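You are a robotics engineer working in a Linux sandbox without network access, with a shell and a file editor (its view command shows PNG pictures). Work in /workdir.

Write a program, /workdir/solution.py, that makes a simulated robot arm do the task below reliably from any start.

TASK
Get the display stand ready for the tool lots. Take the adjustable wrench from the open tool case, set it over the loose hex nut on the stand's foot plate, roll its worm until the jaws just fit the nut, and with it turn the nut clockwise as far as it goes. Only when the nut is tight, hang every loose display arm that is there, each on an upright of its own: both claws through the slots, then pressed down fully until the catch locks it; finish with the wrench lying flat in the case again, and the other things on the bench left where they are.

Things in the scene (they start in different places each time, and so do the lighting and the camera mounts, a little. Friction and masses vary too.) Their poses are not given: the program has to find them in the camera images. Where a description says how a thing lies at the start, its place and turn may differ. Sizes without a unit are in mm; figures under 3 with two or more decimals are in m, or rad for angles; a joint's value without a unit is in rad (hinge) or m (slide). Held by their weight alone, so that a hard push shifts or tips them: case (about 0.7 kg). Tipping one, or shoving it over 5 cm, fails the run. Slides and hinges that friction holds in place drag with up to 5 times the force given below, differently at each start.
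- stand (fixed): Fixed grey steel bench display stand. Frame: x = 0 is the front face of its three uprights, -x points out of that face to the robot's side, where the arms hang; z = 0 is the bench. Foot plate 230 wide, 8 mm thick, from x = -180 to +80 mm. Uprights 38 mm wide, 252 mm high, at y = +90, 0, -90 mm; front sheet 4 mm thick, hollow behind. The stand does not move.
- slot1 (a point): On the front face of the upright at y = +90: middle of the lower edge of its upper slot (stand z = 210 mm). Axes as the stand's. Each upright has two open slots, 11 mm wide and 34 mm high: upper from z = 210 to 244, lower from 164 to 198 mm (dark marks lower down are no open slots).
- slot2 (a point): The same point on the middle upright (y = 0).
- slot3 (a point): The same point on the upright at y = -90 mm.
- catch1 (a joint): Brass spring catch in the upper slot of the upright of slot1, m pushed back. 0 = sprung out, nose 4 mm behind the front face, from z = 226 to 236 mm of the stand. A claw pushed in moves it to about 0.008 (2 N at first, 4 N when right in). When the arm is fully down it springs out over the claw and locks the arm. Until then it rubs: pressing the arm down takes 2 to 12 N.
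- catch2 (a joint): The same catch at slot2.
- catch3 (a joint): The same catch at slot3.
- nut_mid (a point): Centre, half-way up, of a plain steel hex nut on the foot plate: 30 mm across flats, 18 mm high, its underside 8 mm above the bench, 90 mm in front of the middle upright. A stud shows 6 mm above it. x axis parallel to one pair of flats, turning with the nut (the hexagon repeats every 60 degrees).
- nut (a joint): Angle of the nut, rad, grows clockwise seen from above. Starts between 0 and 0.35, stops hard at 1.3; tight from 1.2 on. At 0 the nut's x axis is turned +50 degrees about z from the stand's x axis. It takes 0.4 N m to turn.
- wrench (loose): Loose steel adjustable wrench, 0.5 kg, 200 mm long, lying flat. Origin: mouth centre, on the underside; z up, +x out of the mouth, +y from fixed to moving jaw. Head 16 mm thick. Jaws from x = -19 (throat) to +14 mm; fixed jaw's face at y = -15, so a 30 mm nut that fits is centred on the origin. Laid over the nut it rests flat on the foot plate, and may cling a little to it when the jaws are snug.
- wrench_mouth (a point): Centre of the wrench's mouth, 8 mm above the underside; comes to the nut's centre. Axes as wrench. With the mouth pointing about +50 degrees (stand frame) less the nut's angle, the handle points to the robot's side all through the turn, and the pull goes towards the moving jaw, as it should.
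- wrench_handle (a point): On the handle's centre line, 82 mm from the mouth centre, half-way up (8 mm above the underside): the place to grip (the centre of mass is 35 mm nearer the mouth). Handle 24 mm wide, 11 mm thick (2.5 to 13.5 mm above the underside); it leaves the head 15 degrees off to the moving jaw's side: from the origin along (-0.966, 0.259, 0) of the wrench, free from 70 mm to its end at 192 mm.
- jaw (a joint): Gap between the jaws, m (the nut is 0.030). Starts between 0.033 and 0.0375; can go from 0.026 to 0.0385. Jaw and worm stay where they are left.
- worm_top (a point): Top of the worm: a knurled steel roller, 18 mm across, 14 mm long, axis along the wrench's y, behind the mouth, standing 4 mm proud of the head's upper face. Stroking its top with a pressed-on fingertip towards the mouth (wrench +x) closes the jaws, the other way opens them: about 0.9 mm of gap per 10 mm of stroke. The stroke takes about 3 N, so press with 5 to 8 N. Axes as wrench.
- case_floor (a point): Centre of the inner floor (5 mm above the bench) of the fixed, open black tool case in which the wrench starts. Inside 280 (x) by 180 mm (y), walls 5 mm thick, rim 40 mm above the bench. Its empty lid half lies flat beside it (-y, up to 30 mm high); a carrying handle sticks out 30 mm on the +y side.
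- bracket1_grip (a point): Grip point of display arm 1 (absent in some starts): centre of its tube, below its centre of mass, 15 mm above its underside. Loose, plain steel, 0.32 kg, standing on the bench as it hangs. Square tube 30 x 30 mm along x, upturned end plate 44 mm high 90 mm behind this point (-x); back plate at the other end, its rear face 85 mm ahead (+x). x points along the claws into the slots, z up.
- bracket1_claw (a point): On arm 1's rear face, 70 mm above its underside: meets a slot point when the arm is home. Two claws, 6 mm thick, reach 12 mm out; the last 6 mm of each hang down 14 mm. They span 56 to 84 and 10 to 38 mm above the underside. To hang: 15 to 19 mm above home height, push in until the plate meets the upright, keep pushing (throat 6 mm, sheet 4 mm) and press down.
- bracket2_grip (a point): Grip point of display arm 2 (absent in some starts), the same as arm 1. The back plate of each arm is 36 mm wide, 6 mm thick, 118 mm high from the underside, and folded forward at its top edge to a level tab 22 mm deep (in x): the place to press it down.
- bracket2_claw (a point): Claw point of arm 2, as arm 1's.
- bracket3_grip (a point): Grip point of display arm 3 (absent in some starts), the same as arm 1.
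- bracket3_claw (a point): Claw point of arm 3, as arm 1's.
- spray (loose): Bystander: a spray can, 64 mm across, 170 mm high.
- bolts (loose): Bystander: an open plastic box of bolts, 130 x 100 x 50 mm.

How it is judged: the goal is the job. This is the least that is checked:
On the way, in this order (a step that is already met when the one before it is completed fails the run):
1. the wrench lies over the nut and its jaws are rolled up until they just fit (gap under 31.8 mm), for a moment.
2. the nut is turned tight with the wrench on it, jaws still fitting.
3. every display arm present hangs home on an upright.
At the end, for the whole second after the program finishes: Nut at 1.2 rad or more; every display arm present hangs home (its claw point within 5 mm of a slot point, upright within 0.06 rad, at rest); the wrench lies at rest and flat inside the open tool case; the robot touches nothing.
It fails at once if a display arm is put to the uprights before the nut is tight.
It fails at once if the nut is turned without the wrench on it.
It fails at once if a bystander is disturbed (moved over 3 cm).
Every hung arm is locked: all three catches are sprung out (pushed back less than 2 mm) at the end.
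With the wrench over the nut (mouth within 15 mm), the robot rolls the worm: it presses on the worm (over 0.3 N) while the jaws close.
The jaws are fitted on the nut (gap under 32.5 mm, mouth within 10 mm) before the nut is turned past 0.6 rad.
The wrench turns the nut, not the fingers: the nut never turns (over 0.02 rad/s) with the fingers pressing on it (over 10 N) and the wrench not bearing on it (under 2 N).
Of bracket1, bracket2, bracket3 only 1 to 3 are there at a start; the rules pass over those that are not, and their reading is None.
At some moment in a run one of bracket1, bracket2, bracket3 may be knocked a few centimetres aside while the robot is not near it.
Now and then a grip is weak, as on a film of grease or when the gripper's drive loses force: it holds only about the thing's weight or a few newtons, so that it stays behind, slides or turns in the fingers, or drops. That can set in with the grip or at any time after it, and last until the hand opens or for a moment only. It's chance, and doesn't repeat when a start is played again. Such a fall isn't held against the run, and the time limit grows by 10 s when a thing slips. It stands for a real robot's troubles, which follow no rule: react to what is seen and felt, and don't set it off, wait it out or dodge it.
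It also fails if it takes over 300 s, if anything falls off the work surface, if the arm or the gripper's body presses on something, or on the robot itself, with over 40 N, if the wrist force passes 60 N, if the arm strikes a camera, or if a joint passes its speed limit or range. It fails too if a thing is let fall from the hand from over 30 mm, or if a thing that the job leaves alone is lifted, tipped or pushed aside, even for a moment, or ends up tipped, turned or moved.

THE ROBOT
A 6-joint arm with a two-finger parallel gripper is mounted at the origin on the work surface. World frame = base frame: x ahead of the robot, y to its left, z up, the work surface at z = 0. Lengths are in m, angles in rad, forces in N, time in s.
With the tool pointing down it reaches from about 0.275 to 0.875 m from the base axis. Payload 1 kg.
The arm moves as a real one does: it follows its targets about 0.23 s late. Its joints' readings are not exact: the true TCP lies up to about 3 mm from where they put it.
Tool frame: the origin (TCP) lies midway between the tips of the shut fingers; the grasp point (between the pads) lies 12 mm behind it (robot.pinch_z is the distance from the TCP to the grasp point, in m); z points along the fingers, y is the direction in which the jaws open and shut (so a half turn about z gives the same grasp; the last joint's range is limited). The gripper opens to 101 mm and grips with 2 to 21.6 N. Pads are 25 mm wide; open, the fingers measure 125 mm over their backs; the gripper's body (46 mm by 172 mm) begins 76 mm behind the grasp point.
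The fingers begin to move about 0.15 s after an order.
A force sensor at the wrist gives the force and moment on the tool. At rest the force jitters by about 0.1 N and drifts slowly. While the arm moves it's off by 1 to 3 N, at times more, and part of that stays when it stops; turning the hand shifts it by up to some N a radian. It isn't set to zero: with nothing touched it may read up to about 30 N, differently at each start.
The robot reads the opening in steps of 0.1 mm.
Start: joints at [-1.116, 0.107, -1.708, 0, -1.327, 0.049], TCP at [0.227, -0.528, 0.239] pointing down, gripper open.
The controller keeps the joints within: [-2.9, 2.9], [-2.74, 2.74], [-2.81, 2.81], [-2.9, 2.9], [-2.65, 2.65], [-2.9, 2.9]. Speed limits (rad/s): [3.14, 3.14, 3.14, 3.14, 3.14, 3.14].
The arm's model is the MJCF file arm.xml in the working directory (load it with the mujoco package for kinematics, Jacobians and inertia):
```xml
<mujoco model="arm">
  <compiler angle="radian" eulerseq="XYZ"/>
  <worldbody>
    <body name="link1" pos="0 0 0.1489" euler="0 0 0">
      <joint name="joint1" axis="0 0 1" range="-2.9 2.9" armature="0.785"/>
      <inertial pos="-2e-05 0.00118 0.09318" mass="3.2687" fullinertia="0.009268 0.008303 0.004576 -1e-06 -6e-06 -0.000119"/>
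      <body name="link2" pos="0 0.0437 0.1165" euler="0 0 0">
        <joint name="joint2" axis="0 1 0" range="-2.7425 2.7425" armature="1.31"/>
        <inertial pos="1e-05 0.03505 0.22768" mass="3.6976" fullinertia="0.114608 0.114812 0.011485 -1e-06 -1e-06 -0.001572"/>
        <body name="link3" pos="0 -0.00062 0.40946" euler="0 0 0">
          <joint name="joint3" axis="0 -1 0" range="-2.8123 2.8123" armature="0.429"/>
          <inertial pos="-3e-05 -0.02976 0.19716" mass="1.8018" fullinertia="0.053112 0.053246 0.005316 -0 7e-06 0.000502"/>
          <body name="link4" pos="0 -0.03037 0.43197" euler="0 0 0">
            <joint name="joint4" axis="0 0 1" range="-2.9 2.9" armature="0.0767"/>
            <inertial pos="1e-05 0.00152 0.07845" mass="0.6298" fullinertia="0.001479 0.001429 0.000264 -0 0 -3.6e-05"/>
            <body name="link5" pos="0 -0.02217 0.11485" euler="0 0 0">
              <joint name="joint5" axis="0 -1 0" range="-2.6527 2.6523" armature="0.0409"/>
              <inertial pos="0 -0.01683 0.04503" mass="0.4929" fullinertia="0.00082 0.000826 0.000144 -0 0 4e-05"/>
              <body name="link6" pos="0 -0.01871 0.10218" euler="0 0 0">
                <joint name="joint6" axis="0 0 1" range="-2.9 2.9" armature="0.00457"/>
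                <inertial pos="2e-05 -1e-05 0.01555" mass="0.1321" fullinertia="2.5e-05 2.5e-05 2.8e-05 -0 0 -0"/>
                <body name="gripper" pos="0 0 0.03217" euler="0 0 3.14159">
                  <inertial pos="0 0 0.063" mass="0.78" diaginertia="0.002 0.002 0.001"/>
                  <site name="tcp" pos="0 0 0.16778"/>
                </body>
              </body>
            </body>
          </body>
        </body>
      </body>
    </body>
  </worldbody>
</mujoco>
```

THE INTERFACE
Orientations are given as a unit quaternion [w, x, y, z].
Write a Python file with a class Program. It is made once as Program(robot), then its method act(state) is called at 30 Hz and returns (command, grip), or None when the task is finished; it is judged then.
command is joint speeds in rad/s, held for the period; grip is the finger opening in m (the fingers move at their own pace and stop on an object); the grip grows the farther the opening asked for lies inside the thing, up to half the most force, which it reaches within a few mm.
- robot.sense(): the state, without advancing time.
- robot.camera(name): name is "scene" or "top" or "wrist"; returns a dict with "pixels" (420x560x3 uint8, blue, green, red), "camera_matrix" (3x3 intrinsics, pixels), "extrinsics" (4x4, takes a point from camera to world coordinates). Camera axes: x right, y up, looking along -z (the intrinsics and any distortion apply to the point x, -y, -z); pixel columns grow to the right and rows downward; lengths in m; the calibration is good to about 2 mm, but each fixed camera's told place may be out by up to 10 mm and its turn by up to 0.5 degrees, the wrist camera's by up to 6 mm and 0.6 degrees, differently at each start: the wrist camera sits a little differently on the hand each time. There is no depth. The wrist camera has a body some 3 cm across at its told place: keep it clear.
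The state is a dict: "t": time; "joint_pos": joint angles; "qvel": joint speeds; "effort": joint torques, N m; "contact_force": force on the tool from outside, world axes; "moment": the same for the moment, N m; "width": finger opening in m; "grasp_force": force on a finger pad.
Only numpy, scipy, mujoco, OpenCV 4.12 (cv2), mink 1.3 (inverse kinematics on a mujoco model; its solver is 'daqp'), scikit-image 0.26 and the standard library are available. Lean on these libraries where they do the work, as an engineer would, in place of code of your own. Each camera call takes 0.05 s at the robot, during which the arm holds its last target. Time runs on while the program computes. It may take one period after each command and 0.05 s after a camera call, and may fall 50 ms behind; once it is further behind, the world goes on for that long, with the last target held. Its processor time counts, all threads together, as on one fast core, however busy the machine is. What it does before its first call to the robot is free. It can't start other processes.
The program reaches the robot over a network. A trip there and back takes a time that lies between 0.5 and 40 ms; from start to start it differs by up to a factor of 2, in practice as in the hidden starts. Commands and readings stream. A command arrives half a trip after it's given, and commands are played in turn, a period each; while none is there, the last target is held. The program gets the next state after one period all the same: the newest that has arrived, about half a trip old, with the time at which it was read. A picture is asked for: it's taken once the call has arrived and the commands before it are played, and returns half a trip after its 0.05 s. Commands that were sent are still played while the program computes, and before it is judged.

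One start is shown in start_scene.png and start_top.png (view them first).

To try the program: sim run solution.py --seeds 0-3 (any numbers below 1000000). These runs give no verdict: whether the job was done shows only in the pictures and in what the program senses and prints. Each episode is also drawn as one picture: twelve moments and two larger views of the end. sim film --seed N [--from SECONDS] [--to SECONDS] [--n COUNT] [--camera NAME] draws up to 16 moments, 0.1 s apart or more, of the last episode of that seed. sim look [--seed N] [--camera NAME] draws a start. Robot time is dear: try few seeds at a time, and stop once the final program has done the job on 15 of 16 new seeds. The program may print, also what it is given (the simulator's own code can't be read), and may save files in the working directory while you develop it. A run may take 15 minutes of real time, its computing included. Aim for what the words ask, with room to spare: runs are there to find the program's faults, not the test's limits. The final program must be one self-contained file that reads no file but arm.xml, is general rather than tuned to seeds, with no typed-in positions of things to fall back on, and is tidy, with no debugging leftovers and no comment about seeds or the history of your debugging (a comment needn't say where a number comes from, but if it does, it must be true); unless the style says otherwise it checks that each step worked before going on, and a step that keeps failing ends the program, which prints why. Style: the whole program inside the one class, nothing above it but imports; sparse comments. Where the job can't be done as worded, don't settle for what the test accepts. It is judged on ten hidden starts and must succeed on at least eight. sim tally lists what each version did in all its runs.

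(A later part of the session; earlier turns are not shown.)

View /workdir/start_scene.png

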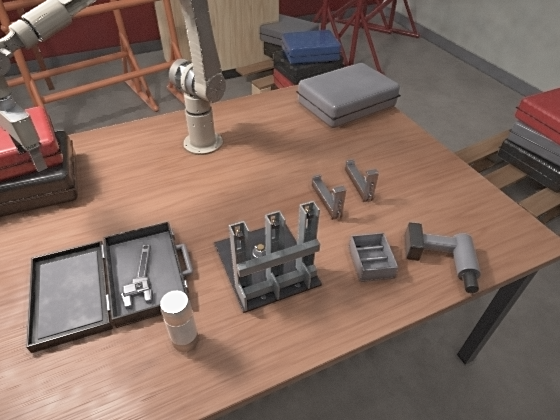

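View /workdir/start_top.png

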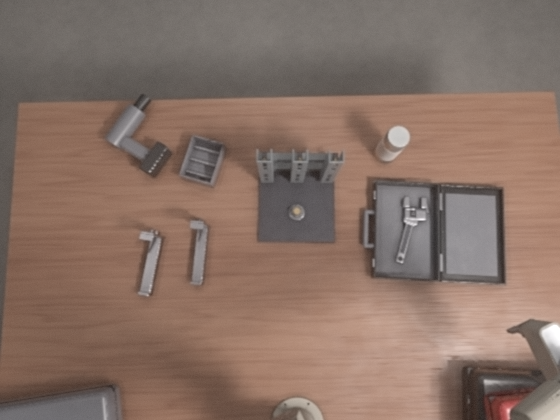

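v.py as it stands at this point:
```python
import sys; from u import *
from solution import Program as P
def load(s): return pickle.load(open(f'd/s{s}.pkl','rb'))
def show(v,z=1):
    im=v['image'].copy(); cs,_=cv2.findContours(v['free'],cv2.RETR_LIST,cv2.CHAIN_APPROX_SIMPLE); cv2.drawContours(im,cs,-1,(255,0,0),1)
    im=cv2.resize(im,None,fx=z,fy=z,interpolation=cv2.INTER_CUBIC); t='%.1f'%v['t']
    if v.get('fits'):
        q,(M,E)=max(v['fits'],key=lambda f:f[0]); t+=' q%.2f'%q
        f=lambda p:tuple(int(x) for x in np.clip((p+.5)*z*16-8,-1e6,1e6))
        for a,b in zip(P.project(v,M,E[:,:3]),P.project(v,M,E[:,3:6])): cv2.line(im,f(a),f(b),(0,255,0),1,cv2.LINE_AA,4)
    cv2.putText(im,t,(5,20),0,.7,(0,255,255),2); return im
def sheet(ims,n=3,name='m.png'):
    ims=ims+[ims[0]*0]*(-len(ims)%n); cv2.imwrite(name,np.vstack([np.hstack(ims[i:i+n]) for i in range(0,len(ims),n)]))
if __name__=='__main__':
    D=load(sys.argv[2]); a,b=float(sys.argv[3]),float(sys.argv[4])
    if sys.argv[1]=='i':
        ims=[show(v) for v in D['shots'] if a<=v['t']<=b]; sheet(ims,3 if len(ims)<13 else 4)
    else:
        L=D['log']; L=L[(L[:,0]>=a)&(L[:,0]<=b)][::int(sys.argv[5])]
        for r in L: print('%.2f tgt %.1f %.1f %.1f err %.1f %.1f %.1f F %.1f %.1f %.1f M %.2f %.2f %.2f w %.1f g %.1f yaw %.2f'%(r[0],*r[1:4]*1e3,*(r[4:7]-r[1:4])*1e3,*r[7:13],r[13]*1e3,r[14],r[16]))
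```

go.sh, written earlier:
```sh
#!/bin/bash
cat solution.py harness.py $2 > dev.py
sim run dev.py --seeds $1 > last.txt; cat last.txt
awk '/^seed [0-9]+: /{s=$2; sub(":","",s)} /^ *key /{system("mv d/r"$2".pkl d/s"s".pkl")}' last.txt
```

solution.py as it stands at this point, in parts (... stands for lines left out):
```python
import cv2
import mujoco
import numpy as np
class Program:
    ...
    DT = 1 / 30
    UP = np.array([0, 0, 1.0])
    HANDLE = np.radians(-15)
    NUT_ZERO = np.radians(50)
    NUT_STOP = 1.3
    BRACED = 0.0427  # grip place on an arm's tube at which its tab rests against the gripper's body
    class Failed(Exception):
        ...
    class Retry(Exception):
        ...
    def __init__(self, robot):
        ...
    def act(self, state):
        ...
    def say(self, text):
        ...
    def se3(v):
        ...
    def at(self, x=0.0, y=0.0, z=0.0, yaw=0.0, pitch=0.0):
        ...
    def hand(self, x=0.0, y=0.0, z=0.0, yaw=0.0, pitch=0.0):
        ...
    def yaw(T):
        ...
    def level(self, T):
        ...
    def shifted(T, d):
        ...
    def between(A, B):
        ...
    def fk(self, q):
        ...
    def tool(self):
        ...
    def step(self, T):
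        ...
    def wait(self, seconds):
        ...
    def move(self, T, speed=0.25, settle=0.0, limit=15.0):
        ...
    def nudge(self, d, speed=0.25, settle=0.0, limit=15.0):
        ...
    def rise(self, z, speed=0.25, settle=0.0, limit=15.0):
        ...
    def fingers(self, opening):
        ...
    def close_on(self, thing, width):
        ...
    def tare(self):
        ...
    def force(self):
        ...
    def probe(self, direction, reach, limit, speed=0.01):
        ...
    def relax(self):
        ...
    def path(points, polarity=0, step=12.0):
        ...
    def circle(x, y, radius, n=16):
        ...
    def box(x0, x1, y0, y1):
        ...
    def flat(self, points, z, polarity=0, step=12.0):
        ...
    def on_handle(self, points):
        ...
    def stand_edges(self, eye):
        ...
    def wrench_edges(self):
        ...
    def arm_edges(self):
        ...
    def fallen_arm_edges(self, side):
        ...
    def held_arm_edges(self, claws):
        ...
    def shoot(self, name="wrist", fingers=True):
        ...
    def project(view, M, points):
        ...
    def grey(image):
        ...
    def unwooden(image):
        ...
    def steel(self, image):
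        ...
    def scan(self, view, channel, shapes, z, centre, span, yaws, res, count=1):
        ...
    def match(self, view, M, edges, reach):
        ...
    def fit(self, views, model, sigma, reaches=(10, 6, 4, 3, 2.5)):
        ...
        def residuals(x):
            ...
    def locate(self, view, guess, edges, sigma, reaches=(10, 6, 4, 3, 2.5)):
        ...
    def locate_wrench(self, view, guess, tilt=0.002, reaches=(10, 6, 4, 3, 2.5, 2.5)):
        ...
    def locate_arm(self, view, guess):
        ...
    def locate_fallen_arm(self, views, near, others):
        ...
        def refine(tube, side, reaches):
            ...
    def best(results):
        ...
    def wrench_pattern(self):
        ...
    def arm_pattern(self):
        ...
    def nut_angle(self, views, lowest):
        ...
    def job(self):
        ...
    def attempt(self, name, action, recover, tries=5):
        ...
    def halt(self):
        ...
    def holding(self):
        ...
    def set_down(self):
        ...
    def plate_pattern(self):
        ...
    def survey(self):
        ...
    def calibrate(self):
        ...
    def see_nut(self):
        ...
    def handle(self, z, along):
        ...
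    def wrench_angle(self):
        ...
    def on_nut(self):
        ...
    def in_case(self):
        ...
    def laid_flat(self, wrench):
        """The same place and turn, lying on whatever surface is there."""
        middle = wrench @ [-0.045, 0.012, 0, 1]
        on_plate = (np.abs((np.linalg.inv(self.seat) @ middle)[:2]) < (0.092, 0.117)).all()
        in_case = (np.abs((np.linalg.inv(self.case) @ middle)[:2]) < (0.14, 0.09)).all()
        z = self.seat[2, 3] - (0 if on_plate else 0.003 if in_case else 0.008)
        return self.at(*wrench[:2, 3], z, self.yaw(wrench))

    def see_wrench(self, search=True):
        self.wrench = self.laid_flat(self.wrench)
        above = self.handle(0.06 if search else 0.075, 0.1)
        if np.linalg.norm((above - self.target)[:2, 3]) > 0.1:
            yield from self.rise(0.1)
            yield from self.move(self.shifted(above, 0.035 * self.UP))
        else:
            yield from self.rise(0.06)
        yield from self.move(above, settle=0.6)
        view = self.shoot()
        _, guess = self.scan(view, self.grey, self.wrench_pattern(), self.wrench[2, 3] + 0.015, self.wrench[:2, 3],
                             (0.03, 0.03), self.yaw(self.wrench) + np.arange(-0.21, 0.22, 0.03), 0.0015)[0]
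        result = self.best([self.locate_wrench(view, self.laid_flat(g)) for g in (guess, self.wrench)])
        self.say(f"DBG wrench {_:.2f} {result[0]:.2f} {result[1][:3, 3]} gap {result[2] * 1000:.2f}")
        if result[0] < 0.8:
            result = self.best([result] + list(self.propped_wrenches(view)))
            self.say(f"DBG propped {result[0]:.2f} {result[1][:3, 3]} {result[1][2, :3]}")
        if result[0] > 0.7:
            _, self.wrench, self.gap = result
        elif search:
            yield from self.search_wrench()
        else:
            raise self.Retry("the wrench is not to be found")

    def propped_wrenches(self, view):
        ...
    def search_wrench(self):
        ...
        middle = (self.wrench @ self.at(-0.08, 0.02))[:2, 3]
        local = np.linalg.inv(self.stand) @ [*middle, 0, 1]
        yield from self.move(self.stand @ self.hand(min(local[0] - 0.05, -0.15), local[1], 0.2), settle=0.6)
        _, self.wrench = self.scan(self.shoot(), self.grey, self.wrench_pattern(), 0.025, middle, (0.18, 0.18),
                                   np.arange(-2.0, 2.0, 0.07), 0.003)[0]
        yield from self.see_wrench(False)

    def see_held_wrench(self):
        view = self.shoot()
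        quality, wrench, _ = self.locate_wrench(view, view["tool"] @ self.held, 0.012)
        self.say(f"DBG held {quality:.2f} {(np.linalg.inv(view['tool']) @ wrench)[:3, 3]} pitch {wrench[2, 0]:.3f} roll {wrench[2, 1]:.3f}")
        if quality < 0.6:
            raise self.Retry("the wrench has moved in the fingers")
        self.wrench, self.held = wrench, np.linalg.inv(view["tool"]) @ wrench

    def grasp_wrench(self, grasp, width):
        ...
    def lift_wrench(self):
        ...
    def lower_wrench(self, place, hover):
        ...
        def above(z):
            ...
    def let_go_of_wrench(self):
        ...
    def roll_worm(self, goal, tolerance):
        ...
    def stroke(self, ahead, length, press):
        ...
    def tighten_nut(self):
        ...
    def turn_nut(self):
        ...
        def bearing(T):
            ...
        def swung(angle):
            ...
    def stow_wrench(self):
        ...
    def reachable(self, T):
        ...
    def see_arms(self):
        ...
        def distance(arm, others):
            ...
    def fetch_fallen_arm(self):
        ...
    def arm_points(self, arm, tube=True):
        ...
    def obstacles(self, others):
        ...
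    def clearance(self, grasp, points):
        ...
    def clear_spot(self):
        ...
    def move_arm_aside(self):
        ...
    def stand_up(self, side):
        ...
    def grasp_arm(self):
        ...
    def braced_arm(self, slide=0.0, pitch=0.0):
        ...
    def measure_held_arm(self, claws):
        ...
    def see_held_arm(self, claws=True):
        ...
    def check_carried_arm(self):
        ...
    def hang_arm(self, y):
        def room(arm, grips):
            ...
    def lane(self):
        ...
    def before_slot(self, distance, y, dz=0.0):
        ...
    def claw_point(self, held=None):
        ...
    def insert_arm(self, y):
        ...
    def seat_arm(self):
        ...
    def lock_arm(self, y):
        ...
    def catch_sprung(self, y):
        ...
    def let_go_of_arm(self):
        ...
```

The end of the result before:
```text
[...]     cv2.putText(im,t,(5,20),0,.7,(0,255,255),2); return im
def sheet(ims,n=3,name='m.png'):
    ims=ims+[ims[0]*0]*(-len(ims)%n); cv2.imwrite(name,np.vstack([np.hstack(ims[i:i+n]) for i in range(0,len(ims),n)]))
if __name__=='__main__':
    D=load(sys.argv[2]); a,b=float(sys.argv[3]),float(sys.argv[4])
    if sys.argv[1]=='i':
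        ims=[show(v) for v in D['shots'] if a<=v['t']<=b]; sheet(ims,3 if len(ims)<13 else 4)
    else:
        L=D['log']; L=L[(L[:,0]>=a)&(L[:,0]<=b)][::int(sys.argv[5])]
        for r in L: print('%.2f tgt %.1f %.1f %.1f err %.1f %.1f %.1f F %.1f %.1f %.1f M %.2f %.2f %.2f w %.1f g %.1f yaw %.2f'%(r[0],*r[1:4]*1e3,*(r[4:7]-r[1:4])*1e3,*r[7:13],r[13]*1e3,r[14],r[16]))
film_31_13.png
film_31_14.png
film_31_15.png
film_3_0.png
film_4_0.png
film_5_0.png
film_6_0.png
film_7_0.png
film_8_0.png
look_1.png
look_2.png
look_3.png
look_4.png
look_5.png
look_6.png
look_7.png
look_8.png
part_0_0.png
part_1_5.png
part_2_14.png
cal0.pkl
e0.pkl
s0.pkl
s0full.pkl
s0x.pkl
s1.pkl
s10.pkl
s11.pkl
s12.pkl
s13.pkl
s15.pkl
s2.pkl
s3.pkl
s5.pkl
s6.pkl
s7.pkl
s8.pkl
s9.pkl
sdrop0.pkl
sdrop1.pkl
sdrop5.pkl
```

```bash
cd /workdir && python v.py i 12 88 100
```

View /workdir/m.png

View /workdir/pics/film_31_14.png

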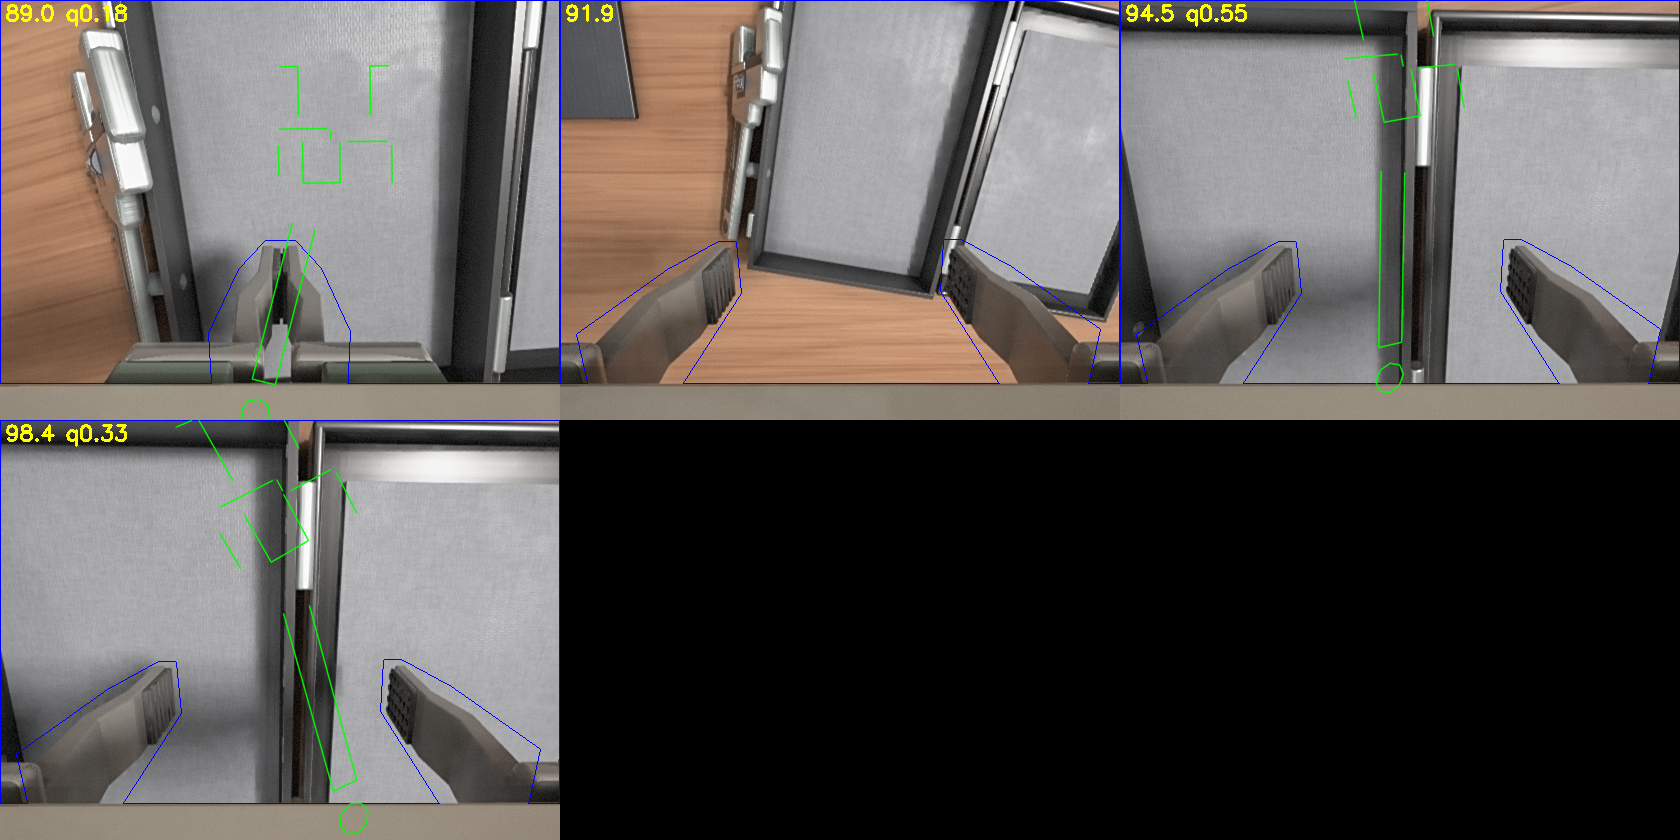

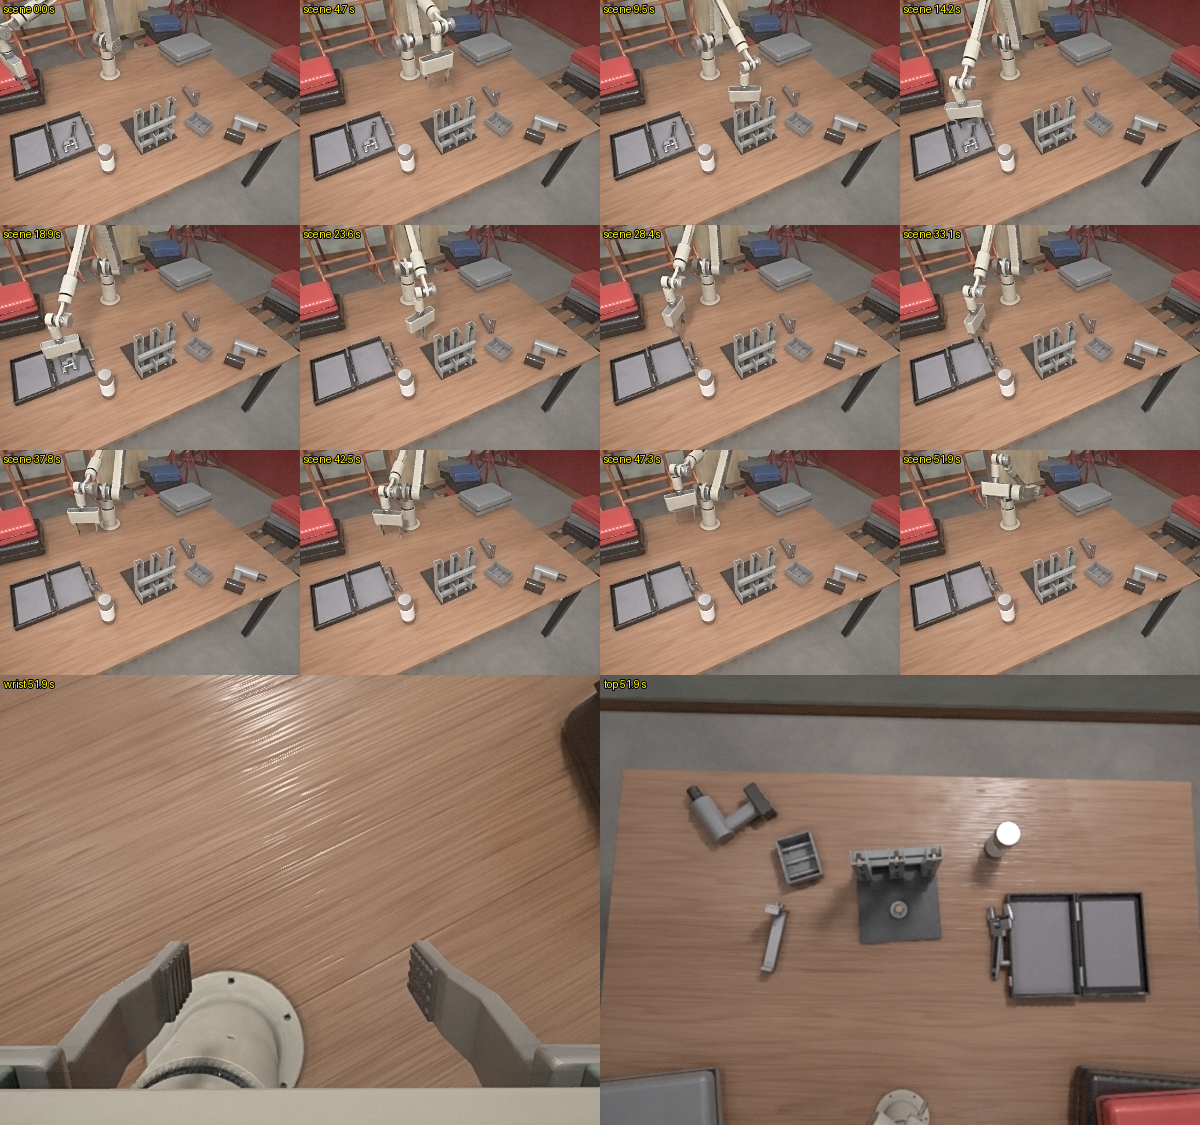

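```bash
cd /workdir && cp solution.py bak1.py && python - <<'E'
import re
s=open('solution.py').read()
a=s.index("    def see_wrench(self, search=True):"); b=s.index("    def see_held_wrench(self):")
new='''    def see_wrench(self):
        if not (yield from self.look_for_wrench(self.wrench)):
            yield from self.search_wrench()

    def look_for_wrench(self, guess):
        guess = self.laid_flat(guess)
        above = guess @ self.at(yaw=self.HANDLE) @ self.hand(-0.1, 0, 0.065)
        if np.linalg.norm((above - self.target)[:2, 3]) > 0.1:
            yield from self.rise(0.1)
            yield from self.move(self.shifted(above, 0.03 * self.UP))
        else:
            yield from self.rise(0.06)
        yield from self.move(above, settle=0.6)
        view = self.shoot()
        _, found = self.scan(view, self.grey, self.wrench_pattern(), guess[2, 3] + 0.015, guess[:2, 3],
                             (0.03, 0.03), self.yaw(guess) + np.arange(-0.21, 0.22, 0.03), 0.0015)[0]
        result = self.best([self.locate_wrench(view, self.laid_flat(g)) for g in (found, guess)])
        self.say(f"DBG wrench {_:.2f} {result[0]:.2f} {result[1][:3, 3]} gap {result[2] * 1000:.2f}")
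        if result[0] < 0.8:
            result = self.best([result] + list(self.propped_wrenches(view, guess)))
            self.say(f"DBG propped {result[0]:.2f} {result[1][:3, 3]} {result[1][2, :3]}")
        if result[0] > 0.7:
            _, self.wrench, self.gap = result
        return result[0] > 0.7

    def propped_wrenches(self, view, near):
        """Fits for a wrench that lies askew on a rim, the plate's edge or the nut."""
        middle = self.at(-0.05, 0.012, 0.015)
        for z in (0.008, 0.022, 0.038):
            _, guess = self.scan(view, self.grey, self.wrench_pattern(), z + 0.015, near[:2, 3], (0.04, 0.04),
                                 self.yaw(near) + np.arange(-0.4, 0.4, 0.04), 0.002)[0]
            for roll, pitch in ((0, 0), (0, 0.25), (0, -0.25), (0.35, 0), (-0.35, 0)):
                start = self.shifted(guess, z * self.UP) @ middle @ self.se3([0, 0, 0, roll, pitch, 0])
                yield self.locate_wrench(view, start @ np.linalg.inv(middle), 0.15, (14, 10, 8, 6, 4, 3, 2.5, 2.5))

    def leaning_wrenches(self, view, place, side):
        """Fits for a wrench that leans against the outside (side 1) or inside (-1) of the case's wall."""
        for lean in (0.6, 0.85, 1.1, 1.35):
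            plane = place @ self.se3([0, 0, 0, -side * lean, 0, 0])
            _, guess = self.scan(dict(view, pose=np.linalg.inv(plane) @ view["pose"]), self.grey, self.wrench_pattern(),
                                 0.015, (0, 0), (0.07, 0.04), np.arange(-0.3, 0.5, 0.05), 0.002)[0]
            for z in (-0.012, 0, 0.012):
                eye = view["pose"][:3, 3] - (plane @ guess)[:3, 3]
                start = self.shifted(plane @ guess, z * eye / (eye @ plane[:3, 2]))
                yield self.locate_wrench(view, start, 0.15, (10, 8, 6, 4, 3, 2.5, 2.5))

    def search_wrench(self):
        """Look round the place where the wrench was lost, then along the wall of the case."""
        self.grip = 0.1
        x, y = (np.linalg.inv(self.stand) @ self.wrench)[:2, 3]
        yield from self.rise(0.2)
        yield from self.move(self.stand @ self.hand(min(x - 0.13, -0.15), y + 0.02, 0.2), settle=0.6)
        for score, guess in self.scan(self.shoot(), self.grey, self.wrench_pattern(), 0.025, self.wrench[:2, 3],
                                      (0.09, 0.2), self.yaw(self.wrench) + np.arange(-1.2, 1.2, 0.06), 0.003, 2):
            self.say(f"DBG search {score:.2f} {guess[:2, 3]} {self.yaw(guess):.2f}")
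            if score > 0.33 and (yield from self.look_for_wrench(guess)):
                return
        along = np.clip((np.linalg.inv(self.case) @ self.wrench)[0, 3], 0.03, 0.12)
        for side, y in ((1, 0.125), (-1, 0.075)):
            place = self.case @ self.at(along, y, 0.025)
            yield from self.rise(0.11)
            yield from self.move(place @ self.hand(-0.11, side * 0.11, 0.085), settle=0.6)
            quality, wrench, _ = self.best(self.leaning_wrenches(self.shoot(), place, side))
            self.say(f"DBG leaning {quality:.2f} {(np.linalg.inv(self.case) @ wrench)[:3, 3]} {wrench[2, :3]}")
            if quality > 0.65:
                self.wrench = wrench
                if wrench[2, 2] < 0.78:
                    yield from self.lay_wrench_down(side)
                if (yield from self.look_for_wrench(self.wrench)):
                    return
        raise self.Retry("the wrench is not to be found")

    def lay_wrench_down(self, side):
        """Pinch the upper edge of a leaning wrench, draw it clear of the wall and let it sink onto its underside."""
        edge = self.at(*(self.wrench @ [-0.042, 0.002 - side * 0.018, 0.008, 1])[:3], self.yaw(self.wrench))
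        grasp = edge @ self.se3([0, 0, 0, side * min(np.arcsin(self.wrench[2, 2]), 0.5), 0, 0]) @ self.hand()
        self.grip = 0.038
        yield from self.move(grasp @ self.at(z=-0.09))
        yield from self.grasp_wrench(grasp, 0.018)
        self.hold = None
        yield from self.nudge(0.004 * self.UP)
        yield from self.move(edge @ self.at(0, side * 0.06, 0.004) @ self.se3([0, 0, 0, side * 0.55, 0, 0]) @ self.hand(),
                             0.06)
        yield from self.set_down()
        self.wrench = self.tool() @ self.held
        yield from self.move(self.target @ self.at(z=-0.05), 0.05)

'''
s=s[:a]+new+s[b:]
open('solution.py','w').write(s)
E
cat > t9.py <<'E'
from v import *
import mujoco
p=P.__new__(P); p.gap=.033
for s,ts in ((12,(26,92)),(13,(25,95)),(15,(26,99))):
    D=load(s)
    for v in D['shots']:
        if v['name']=='wrist' and abs(v['tool'][2,3]-.2)<.01 and v['t']>15:
            v=dict(v,image=v['image'].astype(np.float32))
            c=v['tool'][:2,3]+[.13,-.02]
            print(s,round(v['t']),[(round(a,2),np.round(g[:2,3],3),round(p.yaw(g),2)) for a,g in p.scan(v,p.grey,p.wrench_pattern(),.025,c,(.09,.2),np.arange(-1,1.4,.06),.003,2)])
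E
python t9.py
```

```text
12 26 [(0.32, array([ 0.602, -0.296]), np.float64(0.08)), (0.32, array([ 0.596, -0.236]), np.float64(0.08))]
12 92 [(0.36, array([ 0.57, -0.27]), np.float64(0.08)), (0.34, array([ 0.582, -0.489]), np.float64(0.08))]
12 102 [(0.38, array([ 0.53 , -0.678]), np.float64(0.08)), (0.34, array([ 0.572, -0.312]), np.float64(-0.1))]
12 113 [(0.4, array([ 0.462, -0.667]), np.float64(0.08)), (0.3, array([ 0.396, -0.55 ]), np.float64(-0.82))]
12 122 [(0.41, array([ 0.509, -0.673]), np.float64(0.08)), (0.3, array([ 0.398, -0.553]), np.float64(-0.82))]
13 26 [(0.51, array([ 0.572, -0.097]), np.float64(0.62)), (0.29, array([ 0.665, -0.223]), np.float64(0.26))]
13 95 [(0.53, array([ 0.57 , -0.166]), np.float64(0.14)), (0.33, array([ 0.657, -0.247]), np.float64(0.14))]
15 27 [(0.49, array([ 0.575, -0.062]), np.float64(0.2)), (0.28, array([ 0.536, -0.119]), np.float64(-0.76))]
15 99 [(0.5, array([0.548, 0.02 ]), np.float64(-0.58)), (0.32, array([ 0.641, -0.229]), np.float64(0.08))]
```

```bash
cd /workdir && cat > t9.py <<'E'
from v import *
import time
p=P.__new__(P); p.gap=.033
ims=[]
for s in (12,13,15):
    D=load(s)
    for v0 in D['shots']:
        if v0['name']=='wrist' and abs(v0['tool'][2,3]-.2)<.01 and 100>v0['t']>15:
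            v=dict(v0,image=v0['image'].astype(np.float32)); ims.append(show(v0))
            c=v['tool'][:2,3]+[.13,-.02]
            for ch in (p.grey,p.steel):
              t=time.time()
              for a,g in p.scan(v,ch,p.wrench_pattern(),.02,c,(.09,.2),np.arange(-1,1.4,.05),.0025,3):
                q,w,_=p.locate_wrench(v,p.shifted(g,.005*p.UP),.15,(5,4,3,2.5,2))
                print(s,round(v['t']),ch.__name__,round(a,2),np.round(g[:2,3],3),round(p.yaw(g),2),'q',round(q,2),round(time.time()-t,2))
sheet(ims)
E
python t9.py
```

View /workdir/m.png

```text
12 26 grey 0.4 [ 0.585 -0.238] 0.2 q 0.94 1.93
12 26 grey 0.37 [ 0.505 -0.291] 0.0 q 0.38 1.94
12 26 grey 0.27 [ 0.518 -0.213] 0.25 q 0.29 1.96
12 26 steel 0.39 [ 0.505 -0.291] 0.0 q 0.38 2.02
12 26 steel 0.36 [ 0.585 -0.238] 0.2 q 0.94 2.04
12 26 steel 0.26 [ 0.635 -0.041] 0.25 q 0.15 2.06
12 92 grey 0.38 [ 0.588 -0.491] 0.1 q 0.33 2.16
12 92 grey 0.37 [ 0.571 -0.273] 0.05 q 0.42 2.17
12 92 grey 0.32 [ 0.561 -0.323] -0.15 q 0.31 2.18
12 92 steel 0.38 [ 0.588 -0.491] 0.1 q 0.33 1.97
12 92 steel 0.3 [ 0.566 -0.326] -0.15 q 0.27 1.99
12 92 steel 0.27 [ 0.571 -0.186] 0.0 q 0.2 2.01
13 26 grey 0.62 [ 0.57  -0.096] 0.65 q 1.0 2.39
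13 26 grey 0.31 [ 0.665 -0.226] 0.25 q 0.21 2.4
13 26 grey 0.31 [0.568 0.016] 1.05 q 0.13 2.42
13 26 steel 0.52 [ 0.573 -0.096] 0.65 q 0.96 1.93
13 26 steel 0.39 [ 0.51  -0.226] 0.0 q 0.33 1.95
13 26 steel 0.28 [ 0.548 -0.049] 0.25 q 0.2 1.96
13 95 grey 0.61 [ 0.568 -0.167] 0.1 q 0.93 2.09
13 95 grey 0.36 [ 0.653 -0.237] 0.2 q 0.5 2.11
13 95 grey 0.29 [ 0.633 -0.414] 0.2 q 0.41 2.13
13 95 steel 0.48 [ 0.571 -0.169] 0.1 q 0.87 2.96
13 95 steel 0.33 [ 0.508 -0.224] 0.0 q 0.22 2.98
13 95 steel 0.27 [ 0.533 -0.427] 0.25 q 0.25 3.01
15 27 grey 0.59 [ 0.575 -0.063] 0.2 q 1.0 2.4
15 27 grey 0.28 [ 0.583 -0.11 ] 0.15 q 0.21 2.41
15 27 grey 0.26 [ 0.545 -0.023] 0.35 q 0.25 2.43
15 27 steel 0.43 [ 0.575 -0.063] 0.2 q 1.0 2.04
15 27 steel 0.28 [ 0.583 -0.113] 0.1 q 0.23 2.06
15 27 steel 0.26 [ 0.513 -0.005] 1.35 q 0.15 2.08
15 99 grey 0.54 [0.55  0.025] -0.55 q 0.75 2.11
15 99 grey 0.37 [ 0.643 -0.23 ] 0.1 q 0.27 2.12
15 99 grey 0.25 [ 0.528 -0.03 ] -0.85 q 0.27 2.13
15 99 steel 0.42 [0.55  0.025] -0.55 q 0.75 1.91
15 99 steel 0.39 [ 0.538 -0.222] 0.0 q 0.16 1.92
15 99 steel 0.32 [ 0.53  -0.025] -0.4 q 0.11 1.93
```

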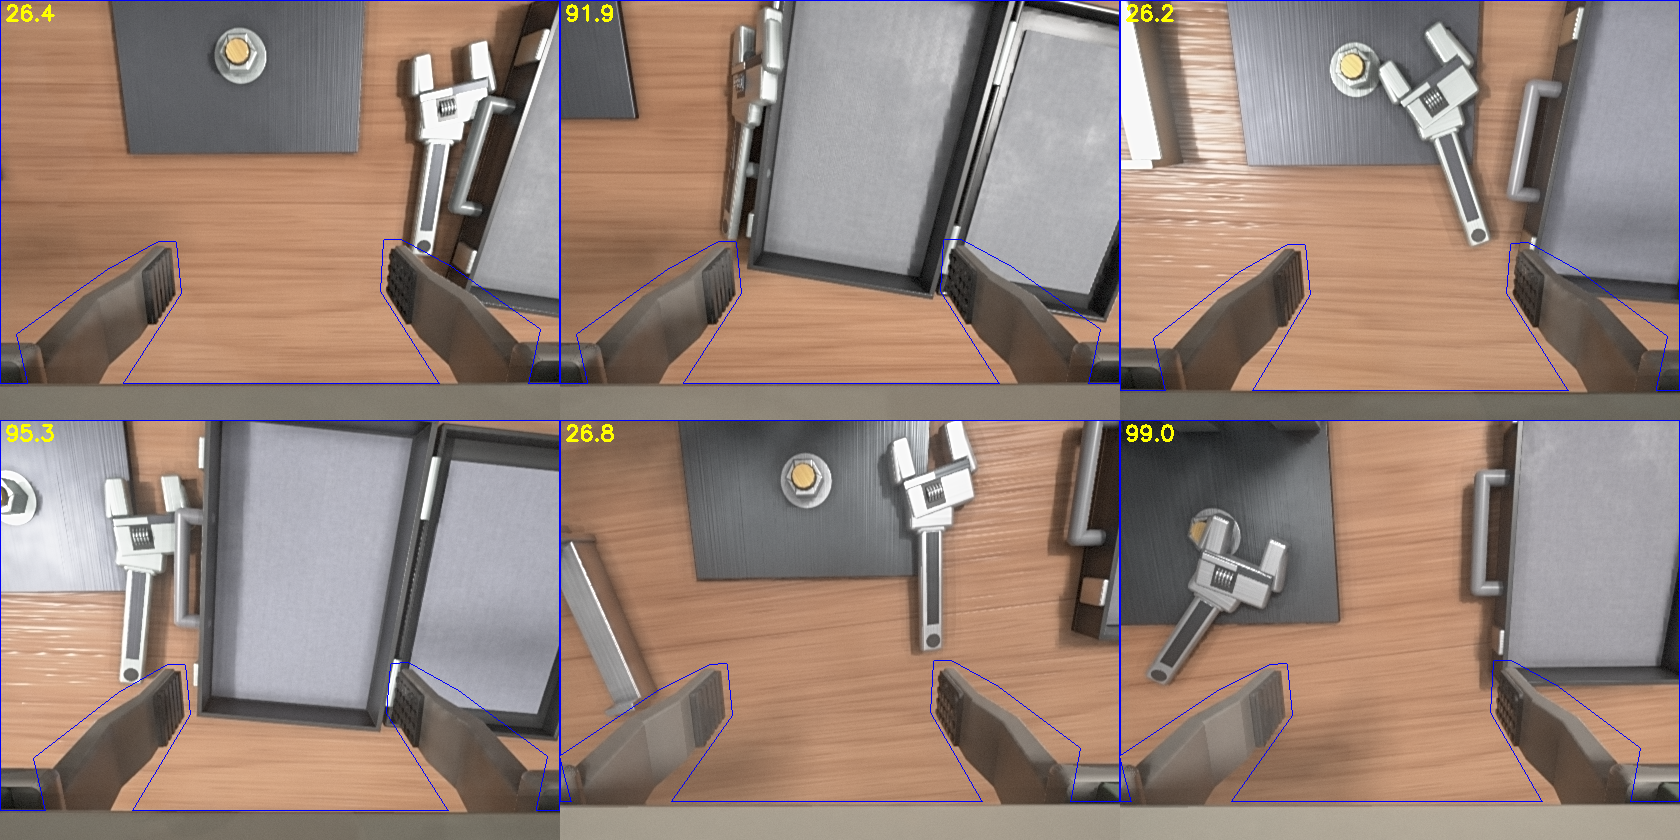

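```bash
cd /workdir && python - <<'E'
s=open('solution.py').read()
a=s.index("        for score, guess in self.scan(self.shoot(), self.grey, self.wrench_pattern(), 0.025"); b=s.index("        along = np.clip(")
s=s[:a]+'''        view = self.shoot()
        found = self.scan(view, self.grey, self.wrench_pattern(), 0.02, self.wrench[:2, 3], (0.09, 0.2),
                          self.yaw(self.wrench) + np.arange(-1.2, 1.2, 0.05), 0.0025, 4)
        quality, guess, _ = self.best([self.locate_wrench(view, self.shifted(guess, 0.005 * self.UP), 0.15, (5, 4, 3, 2.5, 2))
                                       for _, guess in found])
        self.say(f"DBG search {quality:.2f} {guess[:2, 3]} {self.yaw(guess):.2f}")
        if quality > 0.55 and (yield from self.look_for_wrench(guess)):
            return
'''+s[b:]
s=s.replace("self.hand(min(x - 0.13, -0.15), y + 0.02, 0.2)","self.hand(min(x - 0.1, -0.15), y + 0.02, 0.2)")
open('solution.py','w').write(s)
E
cat > x5.py <<'E'
class Program(Program):
    """Drops the wrench as it passes over the case's wall."""
    t_drop=None; plan=None; armed=None; n=0
    def act(s,st):
        if s.armed is not None and s.carrying:
            y=(np.linalg.inv(s.case)@s.tool()@s.held)[1,3]
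            if abs(y-s.armed)<.008: s.t_drop=st['t']; s.armed=None; s.say('TEST drop')
        if s.t_drop and s.carrying: s.grip=s.w+.001 if st["t"]<s.t_drop+.4 else 0
        if s.t_drop and st['t']>s.t_drop+.5: s.t_drop=None
        return super().act(st)
    def job(s):
        s.survey(); yield from s.calibrate()
        for y in (.055,.03,.07):
            def go():
                yield from s.see_wrench()
                if s.in_case() and s.n>k: return
                yield from s.lift_wrench()
                if s.n==k:
                    s.n+=1; s.w=s.state['width']; s.armed=y
                    yield from s.move(s.case@s.at(.085,-.03,.06,.15)@np.linalg.inv(s.held))
                    yield from s.move(s.case@s.at(.085,.25,.06,.4)@np.linalg.inv(s.held),.18,.5)
                yield from s.lower_wrench(s.laid_flat(s.case @ s.at(0.085, -0.005, 0, 0.15)),.01)
            k=s.n
            yield from s.attempt('go',go,s.let_go_of_wrench,3)
            s.say('BACK')
E
./go.sh 12,14 x5.py
```

```text
seed 12: ran (95.99 s, 9.86 s of it while the program computed)
  peaks (forces smoothed over 0.04 s; joint_speed as a share of its limit): {'wrist_N': 13.44, 'joint_speed': 0.69}
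  printed:
    key 45566360
      0.0 s  DBG stand 0.95 wrench 0.52 case 0.70 arms [0.91, 0.91, 0.61]
     10.7 s  DBG calibrated 0.91 [-3.7039 -0.7777 -1.6765  0.788   1.7001  7.8189 -0.5925 -2.6826 -4.1796  4.3655 -5.8349 -6.1302] nut 0.34
     13.9 s  DBG wrench 0.62 0.92 [ 0.574  -0.4022  0.0035] gap 33.73
     19.3 s  DBG held 0.83 [0.0416 0.0017 0.0017] pitch -0.001 roll 0.000
     20.6 s  TEST drop
     21.4 s  go: the grip has slipped
     23.6 s  DBG wrench 0.19 0.33 [ 0.5702 -0.1367  0.0065] gap 34.62
     23.6 s  DBG propped 0.33 [ 0.5702 -0.1367  0.0065] [-0.  0.  1.]
     26.5 s  DBG search 0.93 [ 0.588  -0.2135] 0.10
     28.6 s  DBG wrench 0.68 0.88 [ 0.5878 -0.2139 -0.0015] gap 33.62
     33.8 s  DBG held 0.89 [0.0416 0.0017 0.0015] pitch -0.000 roll 0.001
     34.9 s  DBG held 0.86 [0.0418 0.0017 0.0011] pitch -0.001 roll 0.001
     36.0 s  DBG held 0.86 [0.0418 0.0017 0.0009] pitch 0.001 roll 0.000
     39.8 s  BACK
     41.3 s  DBG wrench 0.64 0.92 [ 0.5608 -0.3774  0.0035] gap 33.71
     46.5 s  DBG held 0.83 [0.0416 0.0017 0.0016] pitch -0.000 roll -0.000
     47.8 s  TEST drop
     48.5 s  go: the grip has slipped
     50.9 s  DBG wrench 0.23 0.49 [ 0.5722 -0.1466  0.0065] gap 30.74
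     50.9 s  DBG propped 0.56 [ 0.5655 -0.1523  0.0371] [-0.0887 -0.2543  0.963 ]
     53.5 s  DBG search 0.96 [ 0.5826 -0.2341] 0.15
     56.1 s  DBG wrench 0.61 0.92 [ 0.5823 -0.2355 -0.0015] gap 33.57
     61.4 s  DBG held 0.89 [ 0.0429  0.0017 -0.0003] pitch -0.001 roll 0.001
     62.4 s  DBG held 0.83 [ 0.0431  0.0017 -0.0006] pitch -0.001 roll 0.001
     63.5 s  DBG held 0.86 [ 0.0431  0.0017 -0.0007] pitch 0.001 roll 0.001
     67.3 s  BACK
     68.8 s  DBG wrench 0.64 0.93 [ 0.5608 -0.3774  0.0035] gap 33.72
     74.2 s  DBG held 0.86 [0.0416 0.0017 0.0016] pitch -0.000 roll -0.000
     75.5 s  TEST drop
     76.3 s  go: the grip has slipped
     78.6 s  DBG wrench 0.21 0.39 [ 0.5677 -0.1451  0.0065] gap 30.30
     78.6 s  DBG propped 0.39 [ 0.5677 -0.1451  0.0065] [-0. -0.  1.]
     82.1 s  DBG search 0.93 [ 0.5899 -0.1939] 0.13
     84.6 s  DBG wrench 0.66 0.92 [ 0.5899 -0.1939 -0.0015] gap 33.60
     87.0 s  go: the hand ran into something
     90.1 s  DBG wrench 0.68 0.92 [ 0.5899 -0.194  -0.0015] gap 33.63
     92.7 s  go: the hand ran into something
     94.7 s  stopped: go failed 3 times
seed 14: ran (67.08 s, 6.68 s of it while the program computed)
  peaks (forces smoothed over 0.04 s; joint_speed as a share of its limit): {'wrist_N': 54.5, 'joint_speed': 0.69}
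  printed:
    key 39084720
      0.0 s  DBG stand 0.94 wrench 0.68 case 0.79 arms [0.92, 0.59, 0.58]
     10.6 s  DBG calibrated 0.92 [  0.2746  -2.4689  -1.0952   0.7958   0.7106 -14.0793  -2.2476   1.2156  -0.6267   1.2015  -4.914   -7.9479] nut 0.25
     14.0 s  DBG wrench 0.61 1.00 [ 0.5624 -0.3986  0.004 ] gap 34.48
     19.4 s  DBG held 0.89 [0.0416 0.0017 0.0019] pitch -0.001 roll 0.001
     20.7 s  TEST drop
     21.5 s  go: the grip has slipped
     23.8 s  DBG wrench 0.23 0.16 [ 0.5301 -0.1396 -0.001 ] gap 34.79
     23.8 s  DBG propped 0.29 [ 0.5647 -0.144   0.0393] [ 0.0137 -0.0395  0.9991]
     26.8 s  DBG search 1.00 [ 0.554  -0.2097] 0.33
     29.2 s  DBG wrench 0.60 0.98 [ 0.5541 -0.2106 -0.001 ] gap 34.50
     34.2 s  DBG held 0.86 [0.0415 0.0017 0.0017] pitch -0.001 roll 0.002
     35.3 s  DBG held 0.89 [0.0416 0.0017 0.0015] pitch -0.001 roll 0.002
     36.4 s  DBG held 0.89 [0.0417 0.0017 0.0014] pitch 0.000 roll 0.001
     40.2 s  BACK
     41.7 s  DBG wrench 0.60 0.98 [ 0.5539 -0.3769  0.004 ] gap 34.54
     46.9 s  DBG held 0.89 [0.0415 0.0017 0.0018] pitch -0.001 roll 0.001
     48.2 s  TEST drop
     48.9 s  go: the grip has slipped
     51.3 s  DBG wrench 0.23 0.12 [ 0.5471 -0.1217 -0.001 ] gap 34.30
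     51.3 s  DBG propped 0.29 [ 0.5473 -0.1441  0.0498] [ 0.0596 -0.0393  0.9974]
     54.8 s  DBG search 0.95 [ 0.5498 -0.234 ] 0.38
     57.5 s  DBG wrench 0.52 0.93 [ 0.5504 -0.2357 -0.001 ] gap 34.48
     59.3 s  go: the hand ran into something
     62.2 s  DBG wrench 0.50 0.88 [ 0.5504 -0.2357 -0.001 ] gap 34.40
     64.0 s  go: the hand ran into something
     65.8 s  stopped: go failed 3 times
seed 12 drawn, picture: /workdir/pics/film_33_12.png
seed 14 drawn, picture: /workdir/pics/film_33_14.png
2 run
```

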